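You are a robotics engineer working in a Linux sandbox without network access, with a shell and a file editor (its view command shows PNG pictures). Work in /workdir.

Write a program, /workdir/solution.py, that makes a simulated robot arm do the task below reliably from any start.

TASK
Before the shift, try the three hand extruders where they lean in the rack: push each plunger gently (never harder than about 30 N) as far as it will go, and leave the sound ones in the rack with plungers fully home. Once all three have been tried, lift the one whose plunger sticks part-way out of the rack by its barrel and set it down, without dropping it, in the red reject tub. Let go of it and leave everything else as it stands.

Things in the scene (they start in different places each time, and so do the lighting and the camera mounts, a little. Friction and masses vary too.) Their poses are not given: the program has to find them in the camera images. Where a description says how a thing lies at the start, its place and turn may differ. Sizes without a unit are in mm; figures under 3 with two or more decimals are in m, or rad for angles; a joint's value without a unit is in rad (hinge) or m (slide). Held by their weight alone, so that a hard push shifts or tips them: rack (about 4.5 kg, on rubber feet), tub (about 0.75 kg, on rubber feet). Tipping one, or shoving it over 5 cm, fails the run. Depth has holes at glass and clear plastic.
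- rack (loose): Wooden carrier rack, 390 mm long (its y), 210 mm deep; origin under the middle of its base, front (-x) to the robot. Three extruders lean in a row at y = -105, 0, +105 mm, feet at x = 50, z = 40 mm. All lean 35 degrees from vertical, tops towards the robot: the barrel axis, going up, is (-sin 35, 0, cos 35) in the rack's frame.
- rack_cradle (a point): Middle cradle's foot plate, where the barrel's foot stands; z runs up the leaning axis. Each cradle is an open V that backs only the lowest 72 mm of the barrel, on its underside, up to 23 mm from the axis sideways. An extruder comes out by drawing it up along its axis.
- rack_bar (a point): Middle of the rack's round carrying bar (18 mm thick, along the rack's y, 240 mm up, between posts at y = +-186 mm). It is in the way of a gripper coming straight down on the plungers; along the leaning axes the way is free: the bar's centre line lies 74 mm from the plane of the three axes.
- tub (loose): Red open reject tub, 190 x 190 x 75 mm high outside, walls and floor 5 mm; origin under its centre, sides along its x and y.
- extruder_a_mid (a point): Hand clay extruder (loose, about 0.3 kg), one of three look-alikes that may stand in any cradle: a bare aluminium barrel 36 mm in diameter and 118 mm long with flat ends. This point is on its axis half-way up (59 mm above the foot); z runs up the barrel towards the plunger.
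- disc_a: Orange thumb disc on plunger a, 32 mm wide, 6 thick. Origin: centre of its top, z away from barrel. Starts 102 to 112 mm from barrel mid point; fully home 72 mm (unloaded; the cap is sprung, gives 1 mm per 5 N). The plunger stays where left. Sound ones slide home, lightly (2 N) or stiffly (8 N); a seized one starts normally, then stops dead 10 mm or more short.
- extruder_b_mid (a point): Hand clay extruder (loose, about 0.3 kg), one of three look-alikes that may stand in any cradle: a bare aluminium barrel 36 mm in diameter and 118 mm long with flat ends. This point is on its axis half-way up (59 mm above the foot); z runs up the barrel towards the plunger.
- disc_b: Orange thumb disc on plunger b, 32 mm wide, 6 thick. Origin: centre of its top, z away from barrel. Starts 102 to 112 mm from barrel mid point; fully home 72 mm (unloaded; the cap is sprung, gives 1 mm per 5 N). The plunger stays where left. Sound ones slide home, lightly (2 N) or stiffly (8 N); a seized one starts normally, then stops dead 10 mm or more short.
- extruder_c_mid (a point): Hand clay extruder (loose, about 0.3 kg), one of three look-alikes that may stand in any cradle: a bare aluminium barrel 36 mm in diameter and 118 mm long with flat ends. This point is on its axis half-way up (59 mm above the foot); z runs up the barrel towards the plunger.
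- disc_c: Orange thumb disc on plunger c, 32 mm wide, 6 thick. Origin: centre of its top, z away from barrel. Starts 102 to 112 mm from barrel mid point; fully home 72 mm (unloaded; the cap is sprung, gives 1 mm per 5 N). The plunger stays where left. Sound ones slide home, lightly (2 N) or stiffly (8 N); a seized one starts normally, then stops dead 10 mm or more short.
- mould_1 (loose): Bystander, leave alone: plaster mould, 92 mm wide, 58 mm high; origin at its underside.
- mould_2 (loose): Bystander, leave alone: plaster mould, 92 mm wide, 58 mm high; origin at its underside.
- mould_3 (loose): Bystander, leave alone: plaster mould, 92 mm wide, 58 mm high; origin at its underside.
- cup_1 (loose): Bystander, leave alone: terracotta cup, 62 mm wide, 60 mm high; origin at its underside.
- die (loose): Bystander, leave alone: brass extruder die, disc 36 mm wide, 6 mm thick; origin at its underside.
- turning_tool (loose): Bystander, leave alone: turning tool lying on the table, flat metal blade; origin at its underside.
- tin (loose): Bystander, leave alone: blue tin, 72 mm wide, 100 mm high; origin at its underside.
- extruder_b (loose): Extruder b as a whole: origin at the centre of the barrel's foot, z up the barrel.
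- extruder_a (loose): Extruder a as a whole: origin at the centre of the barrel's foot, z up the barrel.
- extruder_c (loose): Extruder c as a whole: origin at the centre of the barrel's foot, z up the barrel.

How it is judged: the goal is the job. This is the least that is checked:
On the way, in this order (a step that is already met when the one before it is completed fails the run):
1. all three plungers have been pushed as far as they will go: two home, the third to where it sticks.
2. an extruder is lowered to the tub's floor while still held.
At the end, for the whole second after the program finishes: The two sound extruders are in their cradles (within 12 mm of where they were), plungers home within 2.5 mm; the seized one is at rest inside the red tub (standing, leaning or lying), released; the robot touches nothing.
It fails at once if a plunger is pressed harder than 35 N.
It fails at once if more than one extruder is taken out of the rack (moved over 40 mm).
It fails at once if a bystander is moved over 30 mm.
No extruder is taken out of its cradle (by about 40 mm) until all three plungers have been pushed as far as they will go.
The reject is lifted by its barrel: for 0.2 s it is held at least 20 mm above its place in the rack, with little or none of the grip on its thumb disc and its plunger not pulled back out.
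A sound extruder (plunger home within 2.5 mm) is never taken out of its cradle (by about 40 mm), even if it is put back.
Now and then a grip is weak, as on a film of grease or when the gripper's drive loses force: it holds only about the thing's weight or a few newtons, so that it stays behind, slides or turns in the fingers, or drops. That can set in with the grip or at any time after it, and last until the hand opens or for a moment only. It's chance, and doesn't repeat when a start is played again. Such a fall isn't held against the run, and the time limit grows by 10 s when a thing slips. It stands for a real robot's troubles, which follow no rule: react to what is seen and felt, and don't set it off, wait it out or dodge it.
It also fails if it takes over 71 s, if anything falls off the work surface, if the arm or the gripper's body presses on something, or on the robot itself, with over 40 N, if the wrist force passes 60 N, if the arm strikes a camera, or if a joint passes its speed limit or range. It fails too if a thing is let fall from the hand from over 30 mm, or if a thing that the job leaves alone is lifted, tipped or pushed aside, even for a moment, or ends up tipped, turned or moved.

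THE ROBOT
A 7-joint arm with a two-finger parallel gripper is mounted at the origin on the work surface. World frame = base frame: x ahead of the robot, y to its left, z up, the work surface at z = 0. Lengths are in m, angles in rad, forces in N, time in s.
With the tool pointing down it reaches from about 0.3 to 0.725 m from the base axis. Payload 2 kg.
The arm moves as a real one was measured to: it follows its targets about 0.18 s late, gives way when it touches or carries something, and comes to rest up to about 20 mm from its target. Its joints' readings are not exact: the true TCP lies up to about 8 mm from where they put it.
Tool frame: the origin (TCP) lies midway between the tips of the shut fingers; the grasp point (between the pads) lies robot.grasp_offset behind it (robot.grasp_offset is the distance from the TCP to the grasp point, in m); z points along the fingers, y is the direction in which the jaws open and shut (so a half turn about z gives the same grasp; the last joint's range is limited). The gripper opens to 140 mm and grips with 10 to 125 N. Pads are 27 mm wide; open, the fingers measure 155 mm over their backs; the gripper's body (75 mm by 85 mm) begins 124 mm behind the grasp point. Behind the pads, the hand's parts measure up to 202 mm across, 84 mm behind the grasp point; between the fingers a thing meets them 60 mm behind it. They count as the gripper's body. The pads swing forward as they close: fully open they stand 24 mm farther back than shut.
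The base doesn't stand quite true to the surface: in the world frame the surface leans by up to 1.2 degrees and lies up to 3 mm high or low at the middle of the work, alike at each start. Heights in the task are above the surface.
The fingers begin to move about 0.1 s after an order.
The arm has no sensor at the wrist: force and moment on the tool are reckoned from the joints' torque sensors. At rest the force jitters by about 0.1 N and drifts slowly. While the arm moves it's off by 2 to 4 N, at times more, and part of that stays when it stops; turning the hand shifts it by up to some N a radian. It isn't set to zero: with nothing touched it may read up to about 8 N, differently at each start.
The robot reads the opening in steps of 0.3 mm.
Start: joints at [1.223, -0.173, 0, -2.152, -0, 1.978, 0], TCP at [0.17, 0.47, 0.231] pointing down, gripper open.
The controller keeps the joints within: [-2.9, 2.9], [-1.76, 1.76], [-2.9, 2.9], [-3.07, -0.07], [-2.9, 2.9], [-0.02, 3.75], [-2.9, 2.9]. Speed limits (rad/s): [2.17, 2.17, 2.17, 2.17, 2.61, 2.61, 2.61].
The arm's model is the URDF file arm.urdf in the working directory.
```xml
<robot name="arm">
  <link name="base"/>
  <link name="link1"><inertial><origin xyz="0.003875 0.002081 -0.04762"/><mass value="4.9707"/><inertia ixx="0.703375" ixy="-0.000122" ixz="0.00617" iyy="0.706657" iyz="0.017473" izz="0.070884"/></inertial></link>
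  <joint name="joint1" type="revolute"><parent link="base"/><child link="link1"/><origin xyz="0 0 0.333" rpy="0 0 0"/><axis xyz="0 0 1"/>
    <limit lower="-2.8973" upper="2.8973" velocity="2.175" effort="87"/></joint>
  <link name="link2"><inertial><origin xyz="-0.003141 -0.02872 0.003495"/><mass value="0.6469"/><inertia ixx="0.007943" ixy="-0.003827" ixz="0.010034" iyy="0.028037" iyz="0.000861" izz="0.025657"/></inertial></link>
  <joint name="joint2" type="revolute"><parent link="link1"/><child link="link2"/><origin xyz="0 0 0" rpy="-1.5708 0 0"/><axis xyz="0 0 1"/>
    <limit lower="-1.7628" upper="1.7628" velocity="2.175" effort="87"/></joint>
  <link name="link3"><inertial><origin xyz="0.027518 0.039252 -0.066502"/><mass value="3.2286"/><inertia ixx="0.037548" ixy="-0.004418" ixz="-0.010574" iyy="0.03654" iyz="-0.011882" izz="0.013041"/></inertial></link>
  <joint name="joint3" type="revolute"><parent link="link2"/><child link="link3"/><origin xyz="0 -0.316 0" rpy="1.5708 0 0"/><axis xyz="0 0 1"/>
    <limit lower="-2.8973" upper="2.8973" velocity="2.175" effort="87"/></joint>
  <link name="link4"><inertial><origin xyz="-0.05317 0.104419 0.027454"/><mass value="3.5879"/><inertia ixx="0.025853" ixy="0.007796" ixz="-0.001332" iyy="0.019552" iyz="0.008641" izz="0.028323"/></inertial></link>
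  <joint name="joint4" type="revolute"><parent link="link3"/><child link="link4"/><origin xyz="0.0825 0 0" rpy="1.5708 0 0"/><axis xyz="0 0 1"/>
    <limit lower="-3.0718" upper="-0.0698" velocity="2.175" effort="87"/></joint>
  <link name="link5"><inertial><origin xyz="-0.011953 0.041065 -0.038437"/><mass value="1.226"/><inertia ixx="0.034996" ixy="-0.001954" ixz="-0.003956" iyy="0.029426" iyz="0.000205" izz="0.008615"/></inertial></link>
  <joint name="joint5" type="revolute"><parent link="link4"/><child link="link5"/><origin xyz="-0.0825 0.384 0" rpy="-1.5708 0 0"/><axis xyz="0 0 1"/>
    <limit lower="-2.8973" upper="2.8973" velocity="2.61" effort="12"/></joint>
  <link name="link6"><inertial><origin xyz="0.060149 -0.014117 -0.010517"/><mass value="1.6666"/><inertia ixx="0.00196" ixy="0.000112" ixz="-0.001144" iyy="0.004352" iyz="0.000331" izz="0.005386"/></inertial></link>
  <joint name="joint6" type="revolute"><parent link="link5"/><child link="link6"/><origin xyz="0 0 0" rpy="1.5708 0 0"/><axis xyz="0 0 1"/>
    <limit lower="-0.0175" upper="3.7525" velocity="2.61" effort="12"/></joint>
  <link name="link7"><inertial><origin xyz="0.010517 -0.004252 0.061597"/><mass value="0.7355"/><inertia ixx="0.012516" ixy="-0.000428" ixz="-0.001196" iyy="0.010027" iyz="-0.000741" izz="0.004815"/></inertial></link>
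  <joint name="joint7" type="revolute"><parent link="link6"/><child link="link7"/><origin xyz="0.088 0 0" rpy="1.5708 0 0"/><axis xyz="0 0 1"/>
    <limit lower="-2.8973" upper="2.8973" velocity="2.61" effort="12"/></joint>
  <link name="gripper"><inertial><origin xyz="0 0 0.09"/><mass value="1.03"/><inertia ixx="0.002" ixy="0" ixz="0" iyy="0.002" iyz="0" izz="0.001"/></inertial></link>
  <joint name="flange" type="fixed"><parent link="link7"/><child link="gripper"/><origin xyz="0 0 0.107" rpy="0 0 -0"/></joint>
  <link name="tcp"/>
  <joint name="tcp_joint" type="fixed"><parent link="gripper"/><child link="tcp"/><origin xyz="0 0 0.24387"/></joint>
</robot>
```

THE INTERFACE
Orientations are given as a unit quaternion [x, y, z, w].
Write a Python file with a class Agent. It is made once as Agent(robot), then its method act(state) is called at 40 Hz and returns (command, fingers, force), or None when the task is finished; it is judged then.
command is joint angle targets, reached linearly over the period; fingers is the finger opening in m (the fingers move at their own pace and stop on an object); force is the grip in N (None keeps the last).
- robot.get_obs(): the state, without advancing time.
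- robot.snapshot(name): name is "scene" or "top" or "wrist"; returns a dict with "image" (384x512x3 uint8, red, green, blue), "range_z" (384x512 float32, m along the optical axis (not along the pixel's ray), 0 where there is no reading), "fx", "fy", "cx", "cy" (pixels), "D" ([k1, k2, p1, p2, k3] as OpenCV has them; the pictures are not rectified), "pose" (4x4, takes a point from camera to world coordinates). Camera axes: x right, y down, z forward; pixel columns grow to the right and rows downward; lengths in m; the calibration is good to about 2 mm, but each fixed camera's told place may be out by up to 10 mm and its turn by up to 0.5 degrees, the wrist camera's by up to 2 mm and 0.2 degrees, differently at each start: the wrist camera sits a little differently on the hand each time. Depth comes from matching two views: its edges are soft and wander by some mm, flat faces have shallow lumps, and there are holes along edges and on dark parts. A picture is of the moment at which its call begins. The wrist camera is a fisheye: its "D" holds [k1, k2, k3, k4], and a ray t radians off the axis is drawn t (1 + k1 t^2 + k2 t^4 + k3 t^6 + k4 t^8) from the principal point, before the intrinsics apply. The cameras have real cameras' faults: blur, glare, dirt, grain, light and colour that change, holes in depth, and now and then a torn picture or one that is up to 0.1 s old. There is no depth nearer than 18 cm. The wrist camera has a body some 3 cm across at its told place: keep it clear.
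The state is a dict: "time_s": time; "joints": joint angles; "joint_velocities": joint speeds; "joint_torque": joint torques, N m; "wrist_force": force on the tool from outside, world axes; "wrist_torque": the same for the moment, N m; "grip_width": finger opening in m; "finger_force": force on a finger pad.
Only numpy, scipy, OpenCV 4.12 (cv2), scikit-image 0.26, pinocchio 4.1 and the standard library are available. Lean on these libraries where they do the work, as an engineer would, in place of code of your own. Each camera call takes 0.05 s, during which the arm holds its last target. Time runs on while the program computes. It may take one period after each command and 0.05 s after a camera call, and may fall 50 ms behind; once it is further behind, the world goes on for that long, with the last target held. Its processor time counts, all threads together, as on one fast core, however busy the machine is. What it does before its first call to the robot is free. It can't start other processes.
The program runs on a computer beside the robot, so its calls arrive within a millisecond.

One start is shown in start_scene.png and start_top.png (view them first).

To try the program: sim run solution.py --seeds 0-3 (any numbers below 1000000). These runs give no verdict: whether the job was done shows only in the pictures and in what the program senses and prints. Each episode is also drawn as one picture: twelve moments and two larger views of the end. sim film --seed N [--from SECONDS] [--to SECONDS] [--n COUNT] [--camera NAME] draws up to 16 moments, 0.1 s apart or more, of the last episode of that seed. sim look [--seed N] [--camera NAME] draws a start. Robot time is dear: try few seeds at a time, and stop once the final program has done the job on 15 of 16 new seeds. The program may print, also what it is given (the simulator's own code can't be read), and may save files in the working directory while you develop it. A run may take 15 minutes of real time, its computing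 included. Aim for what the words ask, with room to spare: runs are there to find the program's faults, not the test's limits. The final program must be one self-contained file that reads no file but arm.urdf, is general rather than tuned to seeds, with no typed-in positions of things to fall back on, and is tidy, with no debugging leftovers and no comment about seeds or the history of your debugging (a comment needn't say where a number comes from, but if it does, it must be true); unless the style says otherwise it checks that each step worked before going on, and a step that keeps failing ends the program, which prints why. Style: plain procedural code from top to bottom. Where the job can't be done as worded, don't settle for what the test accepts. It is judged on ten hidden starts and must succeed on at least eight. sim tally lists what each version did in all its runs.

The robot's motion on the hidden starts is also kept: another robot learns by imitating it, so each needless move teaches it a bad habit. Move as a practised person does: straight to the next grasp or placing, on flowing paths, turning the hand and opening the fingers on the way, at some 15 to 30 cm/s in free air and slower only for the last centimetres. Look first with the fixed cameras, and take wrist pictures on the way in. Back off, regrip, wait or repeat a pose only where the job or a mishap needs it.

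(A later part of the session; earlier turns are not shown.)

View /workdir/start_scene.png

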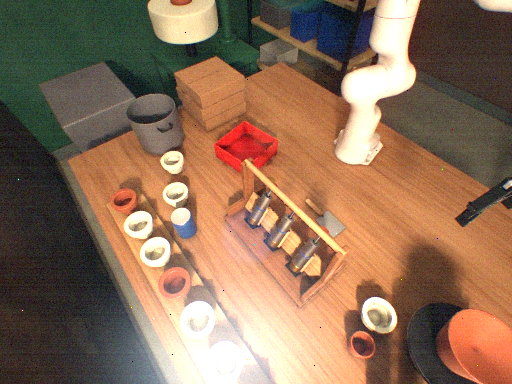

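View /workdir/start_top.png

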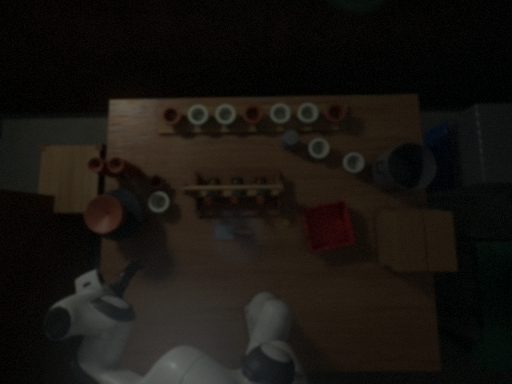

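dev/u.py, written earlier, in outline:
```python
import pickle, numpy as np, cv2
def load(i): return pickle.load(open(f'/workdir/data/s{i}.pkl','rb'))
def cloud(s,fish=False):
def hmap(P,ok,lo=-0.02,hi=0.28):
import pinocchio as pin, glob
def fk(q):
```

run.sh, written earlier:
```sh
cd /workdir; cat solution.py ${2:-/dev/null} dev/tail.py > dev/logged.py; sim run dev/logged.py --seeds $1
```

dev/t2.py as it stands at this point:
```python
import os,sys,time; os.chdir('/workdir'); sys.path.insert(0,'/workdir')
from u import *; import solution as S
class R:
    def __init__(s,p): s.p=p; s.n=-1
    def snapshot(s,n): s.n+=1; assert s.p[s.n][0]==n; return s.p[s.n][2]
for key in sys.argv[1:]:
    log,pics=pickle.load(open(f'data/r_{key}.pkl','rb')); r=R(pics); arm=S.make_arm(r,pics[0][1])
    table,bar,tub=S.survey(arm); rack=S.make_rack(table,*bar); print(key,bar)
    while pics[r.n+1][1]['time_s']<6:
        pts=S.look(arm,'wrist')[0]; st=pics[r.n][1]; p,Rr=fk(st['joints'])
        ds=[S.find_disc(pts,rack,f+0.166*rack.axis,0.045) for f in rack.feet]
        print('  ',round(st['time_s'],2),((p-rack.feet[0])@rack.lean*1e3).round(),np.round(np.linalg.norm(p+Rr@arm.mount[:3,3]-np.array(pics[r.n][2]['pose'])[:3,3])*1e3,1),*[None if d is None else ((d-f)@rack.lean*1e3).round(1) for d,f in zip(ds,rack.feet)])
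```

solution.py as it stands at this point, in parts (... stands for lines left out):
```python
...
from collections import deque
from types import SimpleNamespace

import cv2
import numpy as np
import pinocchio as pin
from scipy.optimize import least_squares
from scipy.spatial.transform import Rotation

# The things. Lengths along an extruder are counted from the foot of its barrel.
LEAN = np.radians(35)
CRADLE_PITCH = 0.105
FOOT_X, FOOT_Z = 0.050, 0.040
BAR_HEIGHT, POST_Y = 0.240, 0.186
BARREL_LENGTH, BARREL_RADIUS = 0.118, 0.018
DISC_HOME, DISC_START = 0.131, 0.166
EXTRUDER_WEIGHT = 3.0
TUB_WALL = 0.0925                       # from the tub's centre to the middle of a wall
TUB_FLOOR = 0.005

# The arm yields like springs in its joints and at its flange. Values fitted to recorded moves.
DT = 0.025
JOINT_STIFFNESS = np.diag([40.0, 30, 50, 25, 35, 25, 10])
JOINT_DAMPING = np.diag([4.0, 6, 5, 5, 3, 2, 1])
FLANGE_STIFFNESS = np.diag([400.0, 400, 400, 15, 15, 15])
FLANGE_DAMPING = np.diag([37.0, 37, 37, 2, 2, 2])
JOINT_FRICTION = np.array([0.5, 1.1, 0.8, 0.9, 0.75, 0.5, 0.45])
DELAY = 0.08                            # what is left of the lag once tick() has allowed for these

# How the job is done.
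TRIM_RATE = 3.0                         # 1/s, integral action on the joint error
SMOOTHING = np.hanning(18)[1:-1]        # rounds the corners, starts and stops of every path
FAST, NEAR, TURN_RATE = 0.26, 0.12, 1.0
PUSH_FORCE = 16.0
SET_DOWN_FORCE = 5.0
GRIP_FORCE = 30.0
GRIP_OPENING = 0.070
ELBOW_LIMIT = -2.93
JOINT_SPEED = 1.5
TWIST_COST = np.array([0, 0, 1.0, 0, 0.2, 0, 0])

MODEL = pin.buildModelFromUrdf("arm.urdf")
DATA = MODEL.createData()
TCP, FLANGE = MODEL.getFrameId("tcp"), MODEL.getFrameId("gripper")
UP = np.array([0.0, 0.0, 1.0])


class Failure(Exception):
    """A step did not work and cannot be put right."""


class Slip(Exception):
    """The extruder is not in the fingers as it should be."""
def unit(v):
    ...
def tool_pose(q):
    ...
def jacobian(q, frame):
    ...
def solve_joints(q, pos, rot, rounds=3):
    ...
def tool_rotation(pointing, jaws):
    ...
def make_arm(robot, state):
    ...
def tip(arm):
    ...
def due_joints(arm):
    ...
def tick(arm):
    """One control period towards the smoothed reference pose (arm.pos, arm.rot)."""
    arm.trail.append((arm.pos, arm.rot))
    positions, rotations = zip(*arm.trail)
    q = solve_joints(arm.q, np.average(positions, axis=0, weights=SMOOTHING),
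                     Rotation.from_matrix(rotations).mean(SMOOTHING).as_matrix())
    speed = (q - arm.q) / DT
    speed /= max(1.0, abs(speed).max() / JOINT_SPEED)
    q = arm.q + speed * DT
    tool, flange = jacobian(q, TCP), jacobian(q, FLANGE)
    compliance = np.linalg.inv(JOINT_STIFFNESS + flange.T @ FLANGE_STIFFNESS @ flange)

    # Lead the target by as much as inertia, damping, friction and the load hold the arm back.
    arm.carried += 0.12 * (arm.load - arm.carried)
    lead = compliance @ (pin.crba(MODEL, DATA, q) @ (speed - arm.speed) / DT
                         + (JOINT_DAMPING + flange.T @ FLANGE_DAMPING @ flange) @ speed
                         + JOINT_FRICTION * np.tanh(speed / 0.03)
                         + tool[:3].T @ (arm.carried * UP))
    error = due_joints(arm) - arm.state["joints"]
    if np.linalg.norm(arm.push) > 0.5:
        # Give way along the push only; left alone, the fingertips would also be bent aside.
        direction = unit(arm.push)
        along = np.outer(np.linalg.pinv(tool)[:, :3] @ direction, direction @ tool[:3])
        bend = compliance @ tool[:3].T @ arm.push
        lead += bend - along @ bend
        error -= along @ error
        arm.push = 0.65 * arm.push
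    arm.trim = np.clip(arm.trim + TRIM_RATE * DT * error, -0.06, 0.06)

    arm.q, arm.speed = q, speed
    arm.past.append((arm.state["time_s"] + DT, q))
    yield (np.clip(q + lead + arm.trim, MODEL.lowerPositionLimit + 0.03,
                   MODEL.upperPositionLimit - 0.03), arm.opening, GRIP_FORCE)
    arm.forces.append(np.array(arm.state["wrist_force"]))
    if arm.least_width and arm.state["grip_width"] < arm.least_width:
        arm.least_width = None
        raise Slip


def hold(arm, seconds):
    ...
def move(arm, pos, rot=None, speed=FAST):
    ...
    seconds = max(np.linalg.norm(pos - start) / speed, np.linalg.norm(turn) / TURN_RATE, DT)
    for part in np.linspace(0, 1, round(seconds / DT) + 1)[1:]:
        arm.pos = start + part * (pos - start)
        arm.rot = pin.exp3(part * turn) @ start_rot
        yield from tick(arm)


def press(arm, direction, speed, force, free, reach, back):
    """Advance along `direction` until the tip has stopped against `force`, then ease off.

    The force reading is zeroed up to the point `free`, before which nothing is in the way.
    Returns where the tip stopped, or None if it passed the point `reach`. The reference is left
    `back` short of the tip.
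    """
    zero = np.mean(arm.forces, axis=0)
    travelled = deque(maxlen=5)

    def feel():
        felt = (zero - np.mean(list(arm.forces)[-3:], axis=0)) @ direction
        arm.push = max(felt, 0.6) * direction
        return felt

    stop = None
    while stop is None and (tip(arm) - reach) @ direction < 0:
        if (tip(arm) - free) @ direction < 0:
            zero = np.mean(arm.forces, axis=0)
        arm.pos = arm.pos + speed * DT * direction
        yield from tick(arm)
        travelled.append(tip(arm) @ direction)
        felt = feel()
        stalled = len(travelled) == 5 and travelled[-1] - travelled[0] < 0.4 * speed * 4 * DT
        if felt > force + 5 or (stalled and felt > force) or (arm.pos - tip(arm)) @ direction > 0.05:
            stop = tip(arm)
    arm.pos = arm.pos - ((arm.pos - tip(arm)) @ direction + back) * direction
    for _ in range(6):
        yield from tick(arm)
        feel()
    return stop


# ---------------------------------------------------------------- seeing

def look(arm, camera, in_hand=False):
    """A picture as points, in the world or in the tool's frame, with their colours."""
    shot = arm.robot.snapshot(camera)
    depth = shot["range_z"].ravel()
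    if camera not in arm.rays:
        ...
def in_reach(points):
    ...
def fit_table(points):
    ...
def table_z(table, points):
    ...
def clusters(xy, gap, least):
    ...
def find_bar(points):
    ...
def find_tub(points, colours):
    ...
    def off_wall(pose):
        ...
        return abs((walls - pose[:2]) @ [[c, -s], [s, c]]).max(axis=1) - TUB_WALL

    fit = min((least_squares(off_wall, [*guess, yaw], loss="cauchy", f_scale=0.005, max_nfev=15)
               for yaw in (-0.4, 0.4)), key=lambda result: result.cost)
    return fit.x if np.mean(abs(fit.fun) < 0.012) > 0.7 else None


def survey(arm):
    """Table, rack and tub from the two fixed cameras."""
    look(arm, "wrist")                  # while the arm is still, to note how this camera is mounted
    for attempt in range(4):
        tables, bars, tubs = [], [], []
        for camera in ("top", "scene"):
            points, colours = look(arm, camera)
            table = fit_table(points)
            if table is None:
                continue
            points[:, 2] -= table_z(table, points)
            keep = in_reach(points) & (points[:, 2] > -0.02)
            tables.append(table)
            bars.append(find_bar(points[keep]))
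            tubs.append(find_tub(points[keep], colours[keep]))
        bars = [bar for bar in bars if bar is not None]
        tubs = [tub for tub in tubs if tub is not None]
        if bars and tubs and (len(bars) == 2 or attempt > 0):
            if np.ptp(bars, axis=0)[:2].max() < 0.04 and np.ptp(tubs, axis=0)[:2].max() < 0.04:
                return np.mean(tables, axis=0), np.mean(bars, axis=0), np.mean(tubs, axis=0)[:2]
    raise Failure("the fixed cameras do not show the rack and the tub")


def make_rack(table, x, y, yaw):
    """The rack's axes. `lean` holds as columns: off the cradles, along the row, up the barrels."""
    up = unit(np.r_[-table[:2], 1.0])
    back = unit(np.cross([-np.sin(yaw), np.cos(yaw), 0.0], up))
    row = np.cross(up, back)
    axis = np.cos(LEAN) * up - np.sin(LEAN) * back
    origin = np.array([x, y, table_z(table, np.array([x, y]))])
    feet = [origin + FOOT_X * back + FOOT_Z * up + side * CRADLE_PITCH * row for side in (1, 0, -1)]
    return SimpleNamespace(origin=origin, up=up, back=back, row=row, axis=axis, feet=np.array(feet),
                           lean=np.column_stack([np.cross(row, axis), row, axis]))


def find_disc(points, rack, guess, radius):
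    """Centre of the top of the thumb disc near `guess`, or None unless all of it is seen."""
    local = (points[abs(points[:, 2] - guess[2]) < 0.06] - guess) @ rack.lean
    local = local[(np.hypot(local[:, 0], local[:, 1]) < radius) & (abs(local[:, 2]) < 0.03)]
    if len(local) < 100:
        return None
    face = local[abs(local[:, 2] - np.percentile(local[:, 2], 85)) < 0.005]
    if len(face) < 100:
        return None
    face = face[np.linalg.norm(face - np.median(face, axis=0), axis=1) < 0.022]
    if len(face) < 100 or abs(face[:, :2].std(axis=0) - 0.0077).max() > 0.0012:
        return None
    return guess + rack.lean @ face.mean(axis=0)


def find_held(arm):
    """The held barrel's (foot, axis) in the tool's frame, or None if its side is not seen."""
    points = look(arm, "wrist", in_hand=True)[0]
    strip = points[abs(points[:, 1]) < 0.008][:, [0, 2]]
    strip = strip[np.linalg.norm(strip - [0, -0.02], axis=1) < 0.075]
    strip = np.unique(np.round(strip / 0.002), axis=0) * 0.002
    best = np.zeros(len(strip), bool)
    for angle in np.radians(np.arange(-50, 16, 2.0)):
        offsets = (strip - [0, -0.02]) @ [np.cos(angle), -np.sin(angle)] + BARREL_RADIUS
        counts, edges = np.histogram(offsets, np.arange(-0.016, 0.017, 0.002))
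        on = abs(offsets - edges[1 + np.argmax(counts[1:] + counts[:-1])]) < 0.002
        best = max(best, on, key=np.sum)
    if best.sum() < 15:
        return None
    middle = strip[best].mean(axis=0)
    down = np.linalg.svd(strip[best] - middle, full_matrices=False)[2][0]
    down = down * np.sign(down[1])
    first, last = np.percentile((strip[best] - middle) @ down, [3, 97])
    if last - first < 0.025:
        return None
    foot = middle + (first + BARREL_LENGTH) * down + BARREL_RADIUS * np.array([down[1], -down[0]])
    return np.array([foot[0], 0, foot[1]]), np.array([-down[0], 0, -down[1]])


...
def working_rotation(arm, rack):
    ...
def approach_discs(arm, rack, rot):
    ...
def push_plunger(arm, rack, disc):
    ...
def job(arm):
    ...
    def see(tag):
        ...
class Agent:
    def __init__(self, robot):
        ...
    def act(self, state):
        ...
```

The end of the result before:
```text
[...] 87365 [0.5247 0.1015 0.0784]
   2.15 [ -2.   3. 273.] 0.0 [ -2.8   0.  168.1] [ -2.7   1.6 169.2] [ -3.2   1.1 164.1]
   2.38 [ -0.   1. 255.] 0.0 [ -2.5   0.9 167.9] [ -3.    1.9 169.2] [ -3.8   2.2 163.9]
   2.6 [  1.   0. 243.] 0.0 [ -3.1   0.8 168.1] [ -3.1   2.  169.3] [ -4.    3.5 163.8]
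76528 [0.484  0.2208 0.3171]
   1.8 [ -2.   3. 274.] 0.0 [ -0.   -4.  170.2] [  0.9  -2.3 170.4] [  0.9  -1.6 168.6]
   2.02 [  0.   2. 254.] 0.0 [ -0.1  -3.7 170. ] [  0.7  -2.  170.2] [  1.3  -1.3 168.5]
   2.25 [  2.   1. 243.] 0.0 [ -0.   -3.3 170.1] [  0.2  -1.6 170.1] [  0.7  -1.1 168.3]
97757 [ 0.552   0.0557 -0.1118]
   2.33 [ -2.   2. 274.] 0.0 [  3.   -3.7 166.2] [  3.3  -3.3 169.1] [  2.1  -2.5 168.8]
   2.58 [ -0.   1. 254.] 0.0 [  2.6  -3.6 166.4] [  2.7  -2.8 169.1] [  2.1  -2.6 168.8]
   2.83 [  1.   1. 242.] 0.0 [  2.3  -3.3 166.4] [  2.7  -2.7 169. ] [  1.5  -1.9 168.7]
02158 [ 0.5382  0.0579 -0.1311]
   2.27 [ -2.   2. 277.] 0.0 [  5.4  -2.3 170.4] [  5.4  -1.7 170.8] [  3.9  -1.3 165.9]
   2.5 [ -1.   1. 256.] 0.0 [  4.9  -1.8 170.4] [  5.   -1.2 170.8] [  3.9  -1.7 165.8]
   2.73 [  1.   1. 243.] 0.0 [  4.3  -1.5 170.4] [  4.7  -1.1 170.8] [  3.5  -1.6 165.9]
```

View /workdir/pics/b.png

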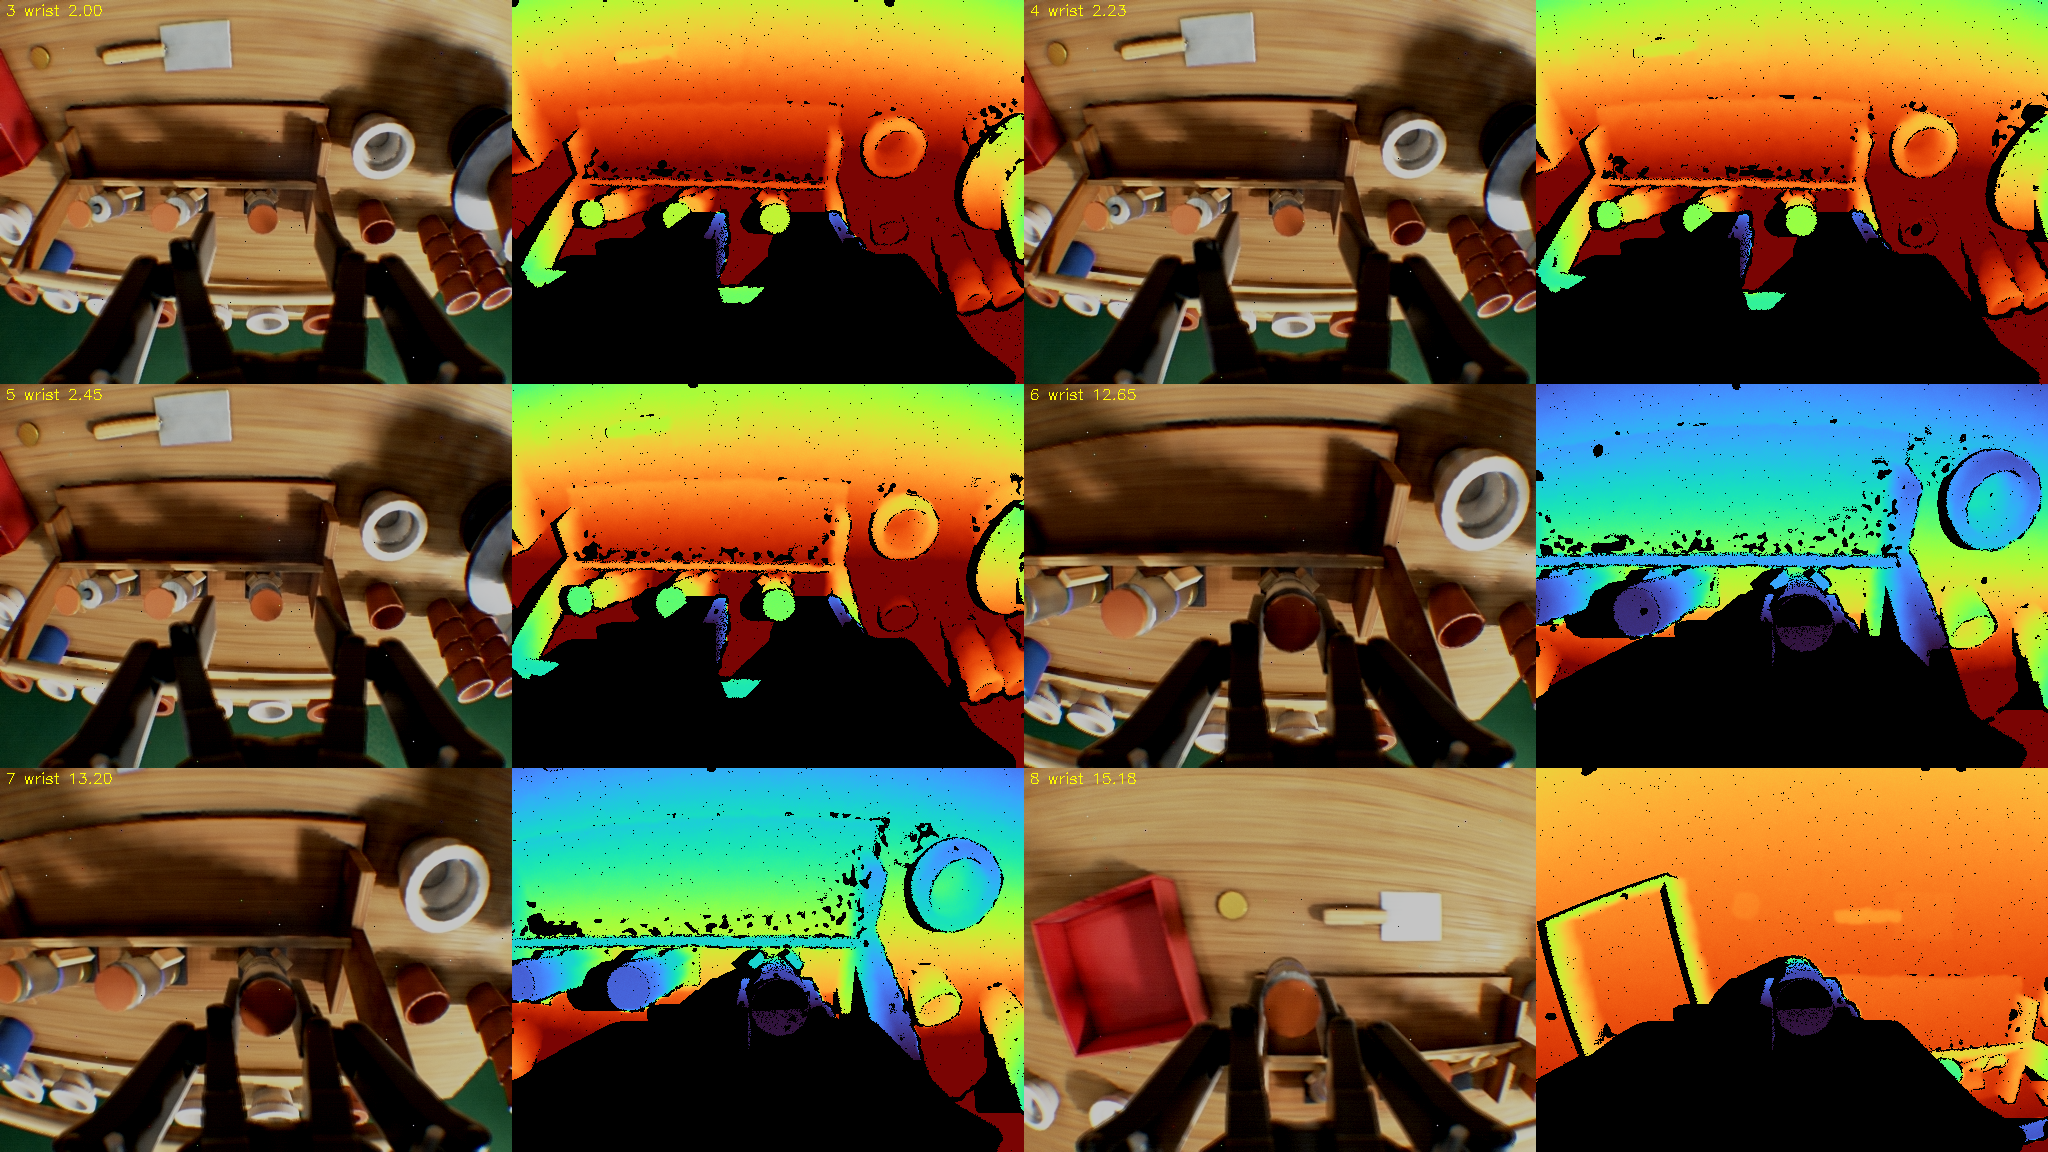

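```bash
cd /workdir; cp solution.py dev/v_old.py; cat > dev/ed3.py <<'E'
s=open('solution.py').read()
def between(a,b,new):
    global s
    i=s.index(a); j=s.index(b,i); s=s[:i]+new+s[j:]
def rep(a,b):
    global s
    assert a in s,a; s=s.replace(a,b)
rep("from scipy.spatial.transform","from scipy.spatial import cKDTree\nfrom scipy.spatial.transform")
between("# The things.","MODEL = ",'''# The things. Lengths along an extruder are counted from the foot of its barrel.
LEAN = np.radians(35)
CRADLE_PITCH = 0.105
FOOT_X, FOOT_Z = 0.050, 0.040
BAR_HEIGHT, POST_Y = 0.240, 0.186
BARREL_LENGTH, BARREL_RADIUS = 0.118, 0.018
DISC_RADIUS, DISC_HOME, DISC_START = 0.016, 0.131, 0.166
CAP_STIFFNESS = 5000.0
EXTRUDER_WEIGHT = 3.0
TUB_WALL = 0.0925                       # from the tub's centre to the middle of a wall
TUB_FLOOR = 0.005

# The arm gives way like springs in its joints and at its flange; these match its recorded moves.
DT = 0.025
JOINT_STIFFNESS = np.diag([40.0, 30, 50, 25, 35, 25, 10])
JOINT_DAMPING = np.diag([4.0, 6, 5, 5, 3, 2, 1])
FLANGE_STIFFNESS = np.diag([400.0, 400, 400, 15, 15, 15])
FLANGE_DAMPING = np.diag([37.0, 37, 37, 2, 2, 2])
JOINT_FRICTION = np.array([0.5, 1.1, 0.8, 0.9, 0.75, 0.5, 0.45])
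DELAY = 0.08                            # the lag that is left once these are allowed for
PAD_HALF_WIDTH = 0.0135

# How the arm moves.
FAST, NEAR, TURN_RATE, JOINT_SPEED = 0.26, 0.14, 0.9, 1.5
SMOOTHING = np.hanning(18)[1:-1]        # rounds the corners, starts and stops of every path
TRIM_RATE = 3.0                         # 1/s, integral action on the joint error
TWIST_COST = np.array([0, 0, 1.0, 0, 0.2, 0, 0])
ELBOW_LIMIT = -2.93

# How the job is done.
PUSH_FORCE = 16.0                       # twice what a stiff plunger needs, half of what is allowed
TOUCH_FORCE = 5.0
GRIP_FORCE = 30.0
GRIP_OPENING, NARROW_OPENING = 0.070, 0.056
GRIP_HEIGHT = 0.082                     # of the fingertips on the barrel: just above the cradle
ON_BARREL, ON_DISC = 0.0325, 0.027      # least finger openings with these between the pads

''')
between("def press(","# ---------------------------------------------------------------- seeing",'''def press(arm, direction, speed, force, free, reach, back=0.0):
    """Advance along `direction` until the tip has stopped against `force`, then ease off.

    The force reading is zeroed up to the point `free`, before which nothing should be in the way.
    Returns where the tip stopped, or None if it passed the point `reach`. The reference is left
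    `back` short of the tip.
    """
    zero = np.mean(arm.forces, axis=0)
    track = deque([tip(arm)], maxlen=5)

    def feel():
        felt = (zero - np.mean(list(arm.forces)[-3:], axis=0)) @ direction
        arm.push = max(felt, 0.6) * direction
        return felt

    stop = None
    while stop is None and (track[-1] - reach) @ direction < 0:
        arm.pos = arm.pos + speed * DT * direction
        yield from tick(arm)
        track.append(tip(arm))
        felt = feel()
        if (track[-1] - free) @ direction < 0 and felt < 4.0:
            zero = np.mean(arm.forces, axis=0)
        stalled = (track[-1] - track[0]) @ direction < 0.4 * speed * (len(track) - 1) * DT
        held_back = (tool_pose(due_joints(arm))[0] - track[-1]) @ direction
        if (stalled and felt > force) or felt > force + 5.0 or held_back > 0.028:
            stop = track[-1]
    arm.pos = arm.pos - ((arm.pos - track[-1]) @ direction + back) * direction
    for _ in range(6):
        yield from tick(arm)
        feel()
    return stop


''')
rep('''                return np.mean(tables, axis=0), np.mean(bars, axis=0), np.mean(tubs, axis=0)[:2]
''','''                table = np.mean(tables, axis=0)
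                centre = np.mean(tubs, axis=0)[:2]
                floor = np.r_[centre, table_z(table, centre) + TUB_FLOOR]
                tub = SimpleNamespace(floor=floor, turn=pin.exp3(tubs[0][2] * UP))
                return make_rack(table, *np.mean(bars, axis=0)), tub
''')
rep('''    """Table, rack and tub from the two fixed cameras."""''','''    """The rack and the tub from the two fixed cameras."""''')
i=s.index("def make_rack"); j=s.index("def find_disc"); mk=s[i:j]; s=s[:i]+s[j:]; rep("def survey",mk+"def survey")
rep("abs(face[:, :2].std(axis=0) - 0.0077).max() > 0.0012","abs(face[:, :2].std(axis=0) - 0.48 * DISC_RADIUS).max() > 0.001")
between("def find_held","class Agent",'''def find_held(arm, held, length):
    """The (foot, axis) in the tool's frame of an extruder held lengthwise, last known as `held`.

    It can only slide and turn between the pads, so its outline is matched in their mid-plane.
    """
    cell, corner, pivot = 0.002, np.array([-0.04, -0.07]), np.array([0, -0.02])
    points = look(arm, "wrist", in_hand=True)[0]
    strip = points[(abs(points[:, 1]) < 0.008) & (points[:, 2] < 0.1)][:, [0, 2]] - pivot
    shoulder = 1 + round((length - BARREL_LENGTH) / cell)
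    outline = np.zeros((shoulder + 32, 20), np.float32)     # origin (disc's centre) at row 1, column 10
    outline[:2, 2:18] = outline[shoulder - 1:shoulder + 1, :8] = outline[shoulder:, :2] = 1
    best, best_score = held, 12.0
    for angle in np.radians(np.arange(-50, 22, 2.0)):
        turn = np.array([[np.cos(angle), -np.sin(angle)], [np.sin(angle), np.cos(angle)]])
        cells = np.floor((strip @ turn.T - corner) / cell).astype(int)
        cells = cells[((cells >= 0) & (cells < [40, 110])).all(axis=1)]
        grid = np.zeros((110, 40), np.float32)
        grid[cells[:, 1], cells[:, 0]] = 1
        _, score, _, place = cv2.minMaxLoc(cv2.matchTemplate(grid, outline, cv2.TM_CCORR))
        x, z = (corner + cell * np.add(place, [10, 1]) + [0, length]) @ turn + pivot
        foot, axis = np.array([x, 0, z]), np.array([-turn[1, 0], 0, -turn[1, 1]])
        score -= 100 * np.linalg.norm(foot - held[0])
        if score > best_score:
            best, best_score = (foot, axis), score
    return best


def off_line(points, origin, axis):
    """Distances along and away from a line."""
    along = (points - origin) @ axis
    return along, np.linalg.norm(points - origin - along[:, None] * axis, axis=1)


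def find_barrel(points, eye):
    """The (middle, axis) of a barrel lying or standing among the points, or None.

    One radius behind a barrel's surface, all its points fall on its axis.
    """
    points = points[np.unique(np.round(points / 0.003) @ [1e6, 1e3, 1], return_index=True)[1]]
    if len(points) < 200:
        return None
    patches = points[cKDTree(points).query(points, 20)[1]]
    patches -= patches.mean(axis=1, keepdims=True)
    normals = np.linalg.eigh(patches.transpose(0, 2, 1) @ patches)[1][:, :, 0]
    normals *= np.sign(np.sum(normals * (eye - points), axis=1, keepdims=True))
    centres = points - BARREL_RADIUS * normals
    tree = cKDTree(centres)
    crowding = tree.query_ball_point(centres, 0.004, return_length=True)
    best, best_count = None, 150
    for start in np.argsort(-crowding)[:600:15]:
        near = tree.query_ball_point(centres[start], 0.12)
        centre, normal = centres[near], normals[near]
        on = np.linalg.norm(centre - centres[start], axis=1) < 0.006
        axis = np.linalg.eigh(normal[on].T @ normal[on])[1][:, 0]
        for span in (0.03, 0.06, 0.12, 0.12):
            middle = centre[on].mean(axis=0)
            along, away = off_line(centre, middle, axis)
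            on = (away < 0.004) & (abs(along) < span)
            if on.sum() < 10:
                break
            axis = np.linalg.eigh(np.cov(centre[on].T))[1][:, 2]
        if on.sum() > best_count and np.linalg.norm(normal[on].mean(axis=0)) < 0.9:
            axis = axis if axis[2] > 0 else -axis
            first, last = np.percentile((centre[on] - middle) @ axis, [2, 98])
            if 0.07 < last - first < 0.15:
                best, best_count = (middle + axis * (first + last) / 2, axis), on.sum()
    return best


def in_tub(tub, points, margin):
    return abs((points - tub.floor) @ tub.turn)[..., :2].max(axis=-1) < TUB_WALL - margin


# ---------------------------------------------------------------- trying the plungers

def working_rotation(arm, rack):
    """The hand in line with the extruders, or as nearly so as the elbow can fold."""
    for tilt in np.arange(LEAN, np.radians(17), -np.radians(2)):
        rot = tool_rotation(np.sin(tilt) * rack.back - np.cos(tilt) * rack.up, -rack.row)
        q, elbow = solve_joints(arm.q, rack.feet[0] + 0.3 * rack.axis, rot, 25), 0.0
        for foot in rack.feet:
            q = solve_joints(q, foot + 0.19 * rack.axis, rot, 8)
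            elbow = min(elbow, q[3])
        if elbow > ELBOW_LIMIT:
            break
    return rot


def approach_discs(arm, rack):
    """Swing in to the first extruder, taking pictures until two agree on each of the discs."""
    guesses = rack.feet + DISC_START * rack.axis
    pointing = rack.hand[:, 2]
    arm.opening = GRIP_OPENING
    yield from move(arm, guesses[0] - 0.15 * pointing, rack.hand)
    views = [guesses[0] - gap * pointing for gap in (0.11, 0.085, 0.06)]
    views += [guesses[0] - 0.11 * pointing - shift * rack.row for shift in np.arange(0, 0.2, 0.03)]
    sightings, discs = [[], [], []], [None] * 3
    for view in views:
        yield from move(arm, view, speed=0.18)
        points = look(arm, "wrist")[0]
        for n, guess in enumerate(guesses):
            disc = find_disc(points, rack, guess, 0.045)
            if disc is not None:
                if any(np.linalg.norm(disc - other) < 0.003 for other in sightings[n]):
                    discs[n] = disc
                sightings[n].append(disc)
        if all(disc is not None for disc in discs):
            return np.array(discs)
    raise Failure("the wrist camera does not show all three thumb discs")


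def push_plunger(arm, rack, disc):
    """Push one plunger until it stops, and return where the top of its disc then is."""
    # Fingers that lean less than the barrel touch with their far edge, so that is aimed inwards.
    far = rack.hand[:, 0]
    slant = far @ -rack.axis
    aim = disc - min(0.009, 0.1 * slant) * far
    arm.opening = 0.0
    sideways = (aim - arm.pos) @ rack.row
    if abs(sideways) > 0.05:
        yield from move(arm, aim + 0.026 * rack.axis - 0.03 * np.sign(sideways) * rack.row)
        yield from move(arm, aim + 0.020 * rack.axis)
    yield from move(arm, aim + 0.016 * rack.axis, speed=NEAR)
    stop = yield from press(arm, -rack.axis, 0.035, PUSH_FORCE, free=aim + 0.007 * rack.axis,
                            reach=aim - 0.055 * rack.axis, back=0.015)
    if stop is None:
        raise Failure("the fingers found no stop where a plunger should be")
    travel = (disc - stop) @ rack.axis + PAD_HALF_WIDTH * slant - PUSH_FORCE / CAP_STIFFNESS
    return disc - travel * rack.axis


def try_plungers(arm, rack, discs):
    """Push all three. Returns the discs' tops and which of them stands proud of the other two."""
    tops, to_push = discs.copy(), [0, 1, 2]
    for allowed_spread in (0.004, 0.006):
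        for n in to_push:
            tops[n] = yield from push_plunger(arm, rack, tops[n])
        ends = (tops - rack.feet) @ rack.axis
        low, middle, high = np.argsort(ends)
        if ends[middle] - ends[low] < allowed_spread and ends[high] - ends[middle] > 0.006:
            return tops, high
        print("The plungers' stops do not single one out; pushing the two outermost again.")
        to_push = sorted([middle, high], reverse=True)
    raise Failure("the plungers did not end with two home and one short")


# ---------------------------------------------------------------- moving the reject

def close_on_barrel(arm):
    """Shut the fingers as the hand comes to rest, check the grip and take up the weight."""
    yield from hold(arm, 0.25)
    arm.opening = 0.0
    yield from hold(arm, 0.375)
    if not ON_BARREL < arm.state["grip_width"] < 0.038 or arm.state["finger_force"] < GRIP_FORCE / 3:
        raise Slip("the fingers did not close firmly on the barrel")
    arm.load = EXTRUDER_WEIGHT


def let_go(arm, opening):
    arm.load, arm.least_width, arm.opening = 0.0, None, opening
    yield from hold(arm, 0.2)


def take_from_rack(arm, rack, foot, length):
    """Grip the barrel and draw it up its axis. Returns its (foot, axis) in the tool's frame."""
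    height = max(GRIP_HEIGHT, length - 0.072)           # keeps the disc clear of the palm
    grip = foot + height * rack.axis
    arm.opening = GRIP_OPENING
    if abs((grip - arm.pos) @ rack.row) > 0.05:
        yield from move(arm, arm.pos + 0.015 * rack.axis)
        yield from move(arm, foot + (length + 0.03) * rack.axis)
    else:
        yield from move(arm, foot + (length + 0.015) * rack.axis, speed=NEAR)
        yield from hold(arm, 0.1)
    yield from move(arm, grip + 0.015 * rack.axis, speed=NEAR)
    yield from move(arm, grip, speed=0.08)
    yield from close_on_barrel(arm)
    held = (foot - grip) @ rack.hand, rack.axis @ rack.hand

    out = unit(rack.axis + 0.04 * rack.lean[:, 0])      # just off the cradle, so as not to drag
    try:
        arm.least_width = ON_BARREL
        yield from move(arm, grip + 0.065 * out, speed=NEAR)
        if (held[0] - find_held(arm, held, length)[0]) @ held[1] > 0.010:
            raise Slip("the barrel slid in the fingers")
        yield from move(arm, grip + 0.100 * out, speed=0.18)
    except Slip:
        arm.least_width = None
        if arm.state["grip_width"] > ON_DISC:           # still hanging in the fingers: seat it again
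            arm.pos = arm.pos - ((arm.pos - tip(arm)) @ out) * out
            yield from press(arm, -out, 0.05, TOUCH_FORCE, free=grip + 0.1 * out, reach=grip)
        raise
    arm.least_width = ON_DISC
    return held


def placing_pose(arm, rack, tub, held, upright):
    """The tool's pose with the extruder on the middle of the tub's floor, standing or lying."""
    foot, axis = held
    if upright:
        rot = Rotation.align_vectors(rack.up, arm.rot @ axis)[0].as_matrix() @ arm.rot
        return tub.floor - rot @ foot, rot
    in_tool = tool_rotation(axis, np.array([0.0, 1.0, 0.0]))
    diagonals = [tub.turn @ unit([x, y, 0.0]) for x in (1, -1) for y in (1, -1)]
    rots = [tool_rotation(diagonal, side * np.cross(UP, diagonal)) @ in_tool.T
            for diagonal in diagonals for side in (1, -1)]
    rot = max((rot for rot in rots if rot[2, 2] < 0), key=lambda rot: rot[:, 1] @ -rack.row)
    return tub.floor + BARREL_RADIUS * UP - rot @ (foot + BARREL_LENGTH / 2 * axis), rot


def carry_to_tub(arm, rack, tub, held, length):
    """Out to the front, round the rack's post and over the tub. Returns the placing pose."""
    place, rot = placing_pose(arm, rack, tub, held, upright=True)
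    above = place + 0.115 * rack.up
    side = np.sign((above - rack.origin) @ rack.row)
    front = arm.pos - 0.065 * rack.back + 0.035 * side * rack.row + 0.012 * rack.up
    yield from move(arm, front, pin.exp3(0.45 * pin.log3(rot @ arm.rot.T)) @ arm.rot)
    if (above - rack.origin) @ rack.back > -0.10:
        corner = rack.origin - 0.10 * rack.back + side * (POST_Y + 0.045) * rack.row
        yield from move(arm, np.r_[corner[:2], above[2]], rot)
    yield from move(arm, above, rot)
    seen = find_held(arm, held, length)
    if np.linalg.norm(seen[0] - held[0]) > 0.010:
        print("The barrel has shifted in the fingers; allowing for it.")
        place, rot = placing_pose(arm, rack, tub, seen, upright=True)
    return place, rot


def set_down(arm, rack, tub, place, rot):
    """Lower the extruder until the floor carries it, let go, draw back and see that it is there."""
    yield from move(arm, place + 0.05 * rack.up, rot, speed=0.2)
    yield from move(arm, place + 0.014 * rack.up, speed=0.1)
    stop = yield from press(arm, -rack.up, 0.03, TOUCH_FORCE, free=place + 0.01 * rack.up,
                            reach=place - 0.012 * rack.up)
    if stop is None:
        print("The floor was reached without a firm stop; the barrel must be sliding on the pads.")
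    yield from let_go(arm, NARROW_OPENING)
    yield from move(arm, arm.pos - max(0.06, tub.floor[2] + 0.19 - arm.pos[2]) * rot[:, 2])
    yield from hold(arm, 0.4)
    for _ in range(3):
        points = look(arm, "wrist")[0]
        points = points[abs(points[:, 2] - tub.floor[2] - 0.09) < 0.07]
        if in_tub(tub, points, 0.025).sum() > 150:
            return
    raise Slip("the extruder is not seen in the tub")


# ---------------------------------------------------------------- after a slip

def back_in_cradle(arm, rack, foot, length):
    """Look whether the reject is in its cradle; if so, see that its plunger is in to its stop."""
    top = foot + length * rack.axis
    if np.linalg.norm(np.cross(tip(arm) - top, rack.axis)) > 0.06:
        return False
    yield from move(arm, top + 0.04 * rack.axis - 0.04 * rack.hand[:, 2], rack.hand, speed=NEAR)
    yield from hold(arm, 0.4)
    for _ in range(3):
        disc = find_disc(look(arm, "wrist")[0], rack, top + 0.015 * rack.axis, 0.03)
        if disc is not None and np.linalg.norm(np.cross(disc - top, rack.axis)) < 0.008:
            if (disc - top) @ rack.axis > 0.003:
                yield from push_plunger(arm, rack, disc)
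            return True
    return False


def search(arm, rack, tub, sound_feet):
    """Look down for the fallen reject until it is seen at rest.

    Returns its barrel's (middle, axis) and the points of everything that stands on the table.
    """
    height = rack.origin[2] + 0.29
    down = tool_rotation(-UP, -rack.row)
    yield from move(arm, arm.pos - max(0.0, height - 0.04 - arm.pos[2]) * arm.rot[:, 2])
    spots = [arm.pos, tub.floor] + [rack.origin - 0.13 * rack.back + y * rack.row for y in (-0.1, 0.15)]
    scenery = []
    for spot in spots + [rack.origin + 0.05 * rack.back]:
        if abs((spot - rack.origin) @ rack.back) < 0.1 and abs((spot - rack.origin) @ rack.row) < 0.25:
            yield from move(arm, np.r_[arm.pos[:2], height + 0.02])
        yield from move(arm, np.r_[spot[:2], max(height, arm.pos[2])], down)
        last = None
        for _ in range(8):
            yield from hold(arm, 0.4)
            points = look(arm, "wrist")[0]
            table = fit_table(points)
            if table is None:
                continue
            heights = points[:, 2] - table_z(table, points)
            keep = (heights > 0.012) & (heights < 0.27) & (off_line(points, arm.pos, UP)[1] < 0.4)
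            points, low = points[keep], heights[keep] < 0.17
            for foot in sound_feet:
                along, away = off_line(points, foot, rack.axis)
                low &= (away > 0.026) | (along > 0.14)
            barrel = find_barrel(points[low], arm.pos + arm.rot @ arm.mount[:3, 3])
            if barrel is None and last is None:
                scenery.append(points)
                break
            if barrel and last and np.linalg.norm(barrel[0] - last[0]) < 0.004:
                return *barrel, np.vstack(scenery + [points])
            last = barrel
    raise Failure("the fallen extruder is nowhere to be seen")


def plan_pick(rack, middle, axis, points):
    """The tool's pose for the grip on a fallen barrel that leaves the hand the most room."""
    along, away = off_line(points, middle, axis)
    points = points[(away > BARREL_RADIUS + 0.006) | (abs(along) > 0.12)][::3]
    grips = []
    if axis[2] > 0.75:
        for yaw in np.radians(np.arange(-90, 90, 15)):
            rot = tool_rotation(-axis, pin.exp3(yaw * UP) @ -rack.row)
            grips.append((middle + (GRIP_HEIGHT - BARREL_LENGTH / 2) * axis, rot, abs(yaw)))
    else:
        jaws = unit(np.cross(axis, UP))
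        jaws = jaws if jaws @ rack.row < 0 else -jaws
        for roll in np.radians([0, -15, 15, -30, 30]):
            for pitch in np.radians([0, -20, 20, -35, 35]):
                rot = pin.exp3(roll * axis) @ tool_rotation(pin.exp3(pitch * jaws) @ -UP, jaws)
                depth = 0.015 * (1 - abs(roll) - abs(pitch) / 2)
                for shift in (0.0, -0.015, 0.015, -0.03, 0.03):
                    grips.append((middle + shift * axis + depth * rot[:, 2], rot,
                                  abs(roll) + abs(pitch) + 15 * abs(shift)))

    def crowding(grip, margin):
        x, y, z = ((points - grip[0]) @ grip[1]).T
        thick = np.interp(-z, [0.06, 0.12, 0.14, 0.18, 0.20], [0.014, 0.022, 0.043, 0.043, 0.10])
        wide = np.interp(-z, [0.0, 0.055, 0.10], [0.037, 0.042, 0.085])
        return np.sum((z < 0) & (abs(x) < thick + margin) & (abs(y) < wide + margin))

    best = min(grips, key=lambda grip: 5 * crowding(grip, 0.0) + crowding(grip, 0.008) + 10 * grip[2])
    return best[:2] if crowding(best, 0.0) < 15 else None


def pick_up(arm, rack, tub, middle, axis, points):
    """Pick the fallen reject up and bring it over the tub. Returns the placing pose."""
    inside = in_tub(tub, middle, 0.0) and (axis[2] > 0.95 or middle[2] < tub.floor[2] + 0.03)
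    plan = plan_pick(rack, middle, axis, points)
    if plan is None:
        raise Failure("there is no room to grip the extruder where it fell"
                      + (", in the tub" if inside else ""))
    grip, rot = plan
    pointing = rot[:, 2]
    clear = grip - (rack.origin[2] + 0.28 - grip[2]) / -pointing[2] * pointing
    arm.opening = NARROW_OPENING
    yield from move(arm, clear, rot)
    yield from move(arm, grip - 0.07 * pointing)
    yield from move(arm, grip - 0.025 * pointing, speed=0.1)
    yield from press(arm, pointing, 0.04, 2 * TOUCH_FORCE, free=grip - 0.02 * pointing, reach=grip)
    yield from close_on_barrel(arm)
    arm.least_width = ON_DISC
    if inside:
        grip = arm.pos
        yield from move(arm, grip + 0.05 * rack.up, speed=NEAR)
        return grip, rot
    held = (middle - BARREL_LENGTH / 2 * axis - tip(arm)) @ rot, axis @ rot
    place, placing_rot = placing_pose(arm, rack, tub, held, upright=axis[2] > 0.75)
    yield from move(arm, grip - 0.04 * pointing, speed=NEAR)
    yield from move(arm, clear)
    yield from move(arm, np.r_[clear[:2], place[2] + 0.28])
    yield from move(arm, place + 0.28 * UP, placing_rot)
    return place, placing_rot


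# ---------------------------------------------------------------- the job

def job(arm):
    rack, tub = survey(arm)
    rack.hand = working_rotation(arm, rack)
    discs = yield from approach_discs(arm, rack)
    tops, seized = yield from try_plungers(arm, rack, discs)

    # The two discs now at home show how far off the fixed cameras were, as the arm reckons.
    sound_feet = np.delete(tops, seized, axis=0) - DISC_HOME * rack.axis
    offset = np.mean(sound_feet - np.delete(rack.feet, seized, axis=0), axis=0)
    rack.origin += offset
    tub.floor += offset
    length = (tops[seized] - rack.feet[seized] - offset) @ rack.axis
    foot = tops[seized] - length * rack.axis
    print(f"The {('left', 'middle', 'right')[seized]} plunger sticks "
          f"{1000 * (length - DISC_HOME):.0f} mm short of home.")

    in_cradle = True
    for _ in range(4):
        try:
            if in_cradle:
                held = yield from take_from_rack(arm, rack, foot, length)
                place, rot = yield from carry_to_tub(arm, rack, tub, held, length)
            else:
                middle, axis, points = yield from search(arm, rack, tub, sound_feet)
                place, rot = yield from pick_up(arm, rack, tub, middle, axis, points)
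            yield from set_down(arm, rack, tub, place, rot)
            print("Done: the reject is in the tub.")
            return
        except Slip as reason:
            print(f"At {arm.state['time_s']:.1f} s {reason}.")
            yield from let_go(arm, GRIP_OPENING)
            in_cradle = in_cradle and (yield from back_in_cradle(arm, rack, foot, length))
    raise Failure("the reject keeps slipping")


''')
rep("        raise Slip\n","        raise Slip(\"the barrel slipped from the fingers\")\n")
rep("pushing the two outermost again","pushing the two highest again")
open('solution.py','w').write(s)
E
python dev/ed3.py; cat > dev/t3.py <<'E'
import os,sys,time; os.chdir('/workdir'); sys.path.insert(0,'/workdir')
from u import *; import solution as S
class R:
    def snapshot(s,n): return s.x
for key in sys.argv[1:]:
    log,pics=pickle.load(open(f'data/r_{key}.pkl','rb')); r=R(); arm=S.make_arm(r,pics[0][1]); r.x=pics[0][2]; S.look(arm,'wrist')
    tilt=np.arccos(-fk([l for l in log if l['st']['time_s']>5][0]['q'])[1][2,2]); d=np.radians(34.8)-tilt; ax=np.array([-np.sin(d),0,-np.cos(d)]); held=(-0.083*ax,ax); out=[]
    for n,st,x in pics:
        if n=='wrist' and st['grip_width']<0.04 and st['time_s']>8:
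            r.x=x; t=time.process_time(); h=S.find_held(arm,held,0.143); out.append(f"{((h[0]-held[0])*1e3)[[0,2]].round()} {np.degrees(np.arcsin(-h[1][0])):.0f} {'same' if h is held else ''}")
    print(key,np.degrees(d).round(),out,round(time.process_time()-t,3))
E
cd dev; OPENBLAS_NUM_THREADS=1 python t3.py 48631 33563 35356 35493 83881 87365 76528 97757 02158 50595 62403
```

```text
48631 8.0 ['[-1.  4.] 8 ', '[3. 4.] 10 ', '[3. 4.] 10 ', '[3. 4.] 10 '] 0.008
33563 2.0 ['[-2.  4.] 2 ', '[2. 4.] 4 ', '[2. 4.] 4 ', '[-2.  4.] 2 '] 0.007
35356 0.0 ['[-0.  2.] 0 ', '[-0.  2.] 0 ', '[-0.  2.] 0 ', '[-0.  2.] 0 '] 0.007
35493 -0.0 ['[-2.  2.] 0 ', '[-2.  2.] 0 ', '[-2.  2.] 0 ', '[-2.  2.] 0 '] 0.007
83881 0.0 ['[-2.  2.] 0 ', '[2. 0.] 2 ', '[2. 2.] 2 ', '[2. 2.] 2 '] 0.007
87365 4.0 ['[-4.  2.] 2 ', '[-0.  2.] 4 ', '[-0.  4.] 4 ', '[-0.  4.] 4 '] 0.007
76528 4.0 ['[-4.  2.] 2 ', '[-4.  2.] 2 ', '[-4.  2.] 2 ', '[-4.  2.] 2 '] 0.007
97757 4.0 ['[-0.  4.] 4 ', '[-0.  4.] 4 ', '[-0.  4.] 4 ', '[-0.  4.] 4 '] 0.007
02158 4.0 ['[-2.  4.] 4 ', '[-2.  2.] 4 ', '[-2.  4.] 4 ', '[-2.  4.] 4 '] 0.007
50595 10.0 ['[-6.  1.] 8 ', '[-3. -1.] 10 ', '[-2.  5.] 10 ', '[-2.  5.] 10 '] 0.006
62403 6.0 ['[-2.  2.] 6 ', '[-2.  2.] 6 ', '[2. 2.] 8 ', '[2. 2.] 8 '] 0.006
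```

```bash
cd /workdir; cat > dev/inj.py <<'E'

import json as _js
_B=Agent
class Agent(_B):
    """loosen the fingers t0 s after the first grip, for T s"""
    def __init__(s,r): super().__init__(r); s.t0,s.T,s.w=_js.load(open('/workdir/dev/inject.json')); s.tg=None; s.off=False
    def act(s,st):
        c=super().act(st)
        if c is None: return c
        if s.tg is None and s.arm.load>0: s.tg=st['time_s']; print('grip at',s.tg,'inject',s.t0,s.T)
        if s.tg is not None and c[1]>0: s.off=True
        if s.tg is not None and not s.off and s.t0<=st['time_s']-s.tg<s.t0+s.T: c=(c[0],s.w,c[2])
        return c
E
cat > dev/irun.sh <<'E'
echo "[$2,$3,${4:-0.037}]" > /workdir/dev/inject.json; bash /workdir/dev/run.sh $1 /workdir/dev/inj.py
E
bash dev/run.sh 11; bash dev/irun.sh 3 0.0 0.55; bash dev/irun.sh 5 2.0 0.4
```

```text
seed 11: ran (19.2 s)
  peaks (forces smoothed over 0.04 s; joint_speed as a share of its limit): {'wrist_N': 19.97, 'joint_speed': 0.49}
  printed:
    The left plunger sticks 12 mm short of home.
    Done: the reject is in the tub.
    log 48631
seed 11 drawn, picture: /workdir/pics/film_27_11.png
1 run
seed 3: ran (32.97 s, 1.69 s of it while the program computed)
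  peaks (forces smoothed over 0.04 s; joint_speed as a share of its limit): {'wrist_N': 33.12, 'joint_speed': 0.73}
  printed:
    The right plunger sticks 12 mm short of home.
    grip at 11.45 inject 0.0 0.55
    At 12.3 s the barrel slid in the fingers.
    At 18.2 s the fingers did not close firmly on the barrel.
    Stopped: the fallen extruder is nowhere to be seen.
    log 50595
seed 3 drawn, picture: /workdir/pics/film_28_3.png
1 run
seed 5: ran (30.43 s, 0.61 s of it while the program computed)
  peaks (forces smoothed over 0.04 s; joint_speed as a share of its limit): {'wrist_N': 16.85, 'joint_speed': 0.64}
  printed:
    The left plunger sticks 12 mm short of home.
    grip at 13.2 inject 2.0 0.4
    At 15.8 s the barrel slipped from the fingers.
    Done: the reject is in the tub.
    log 35356
seed 5 drawn, picture: /workdir/pics/film_29_5.png
1 run
```

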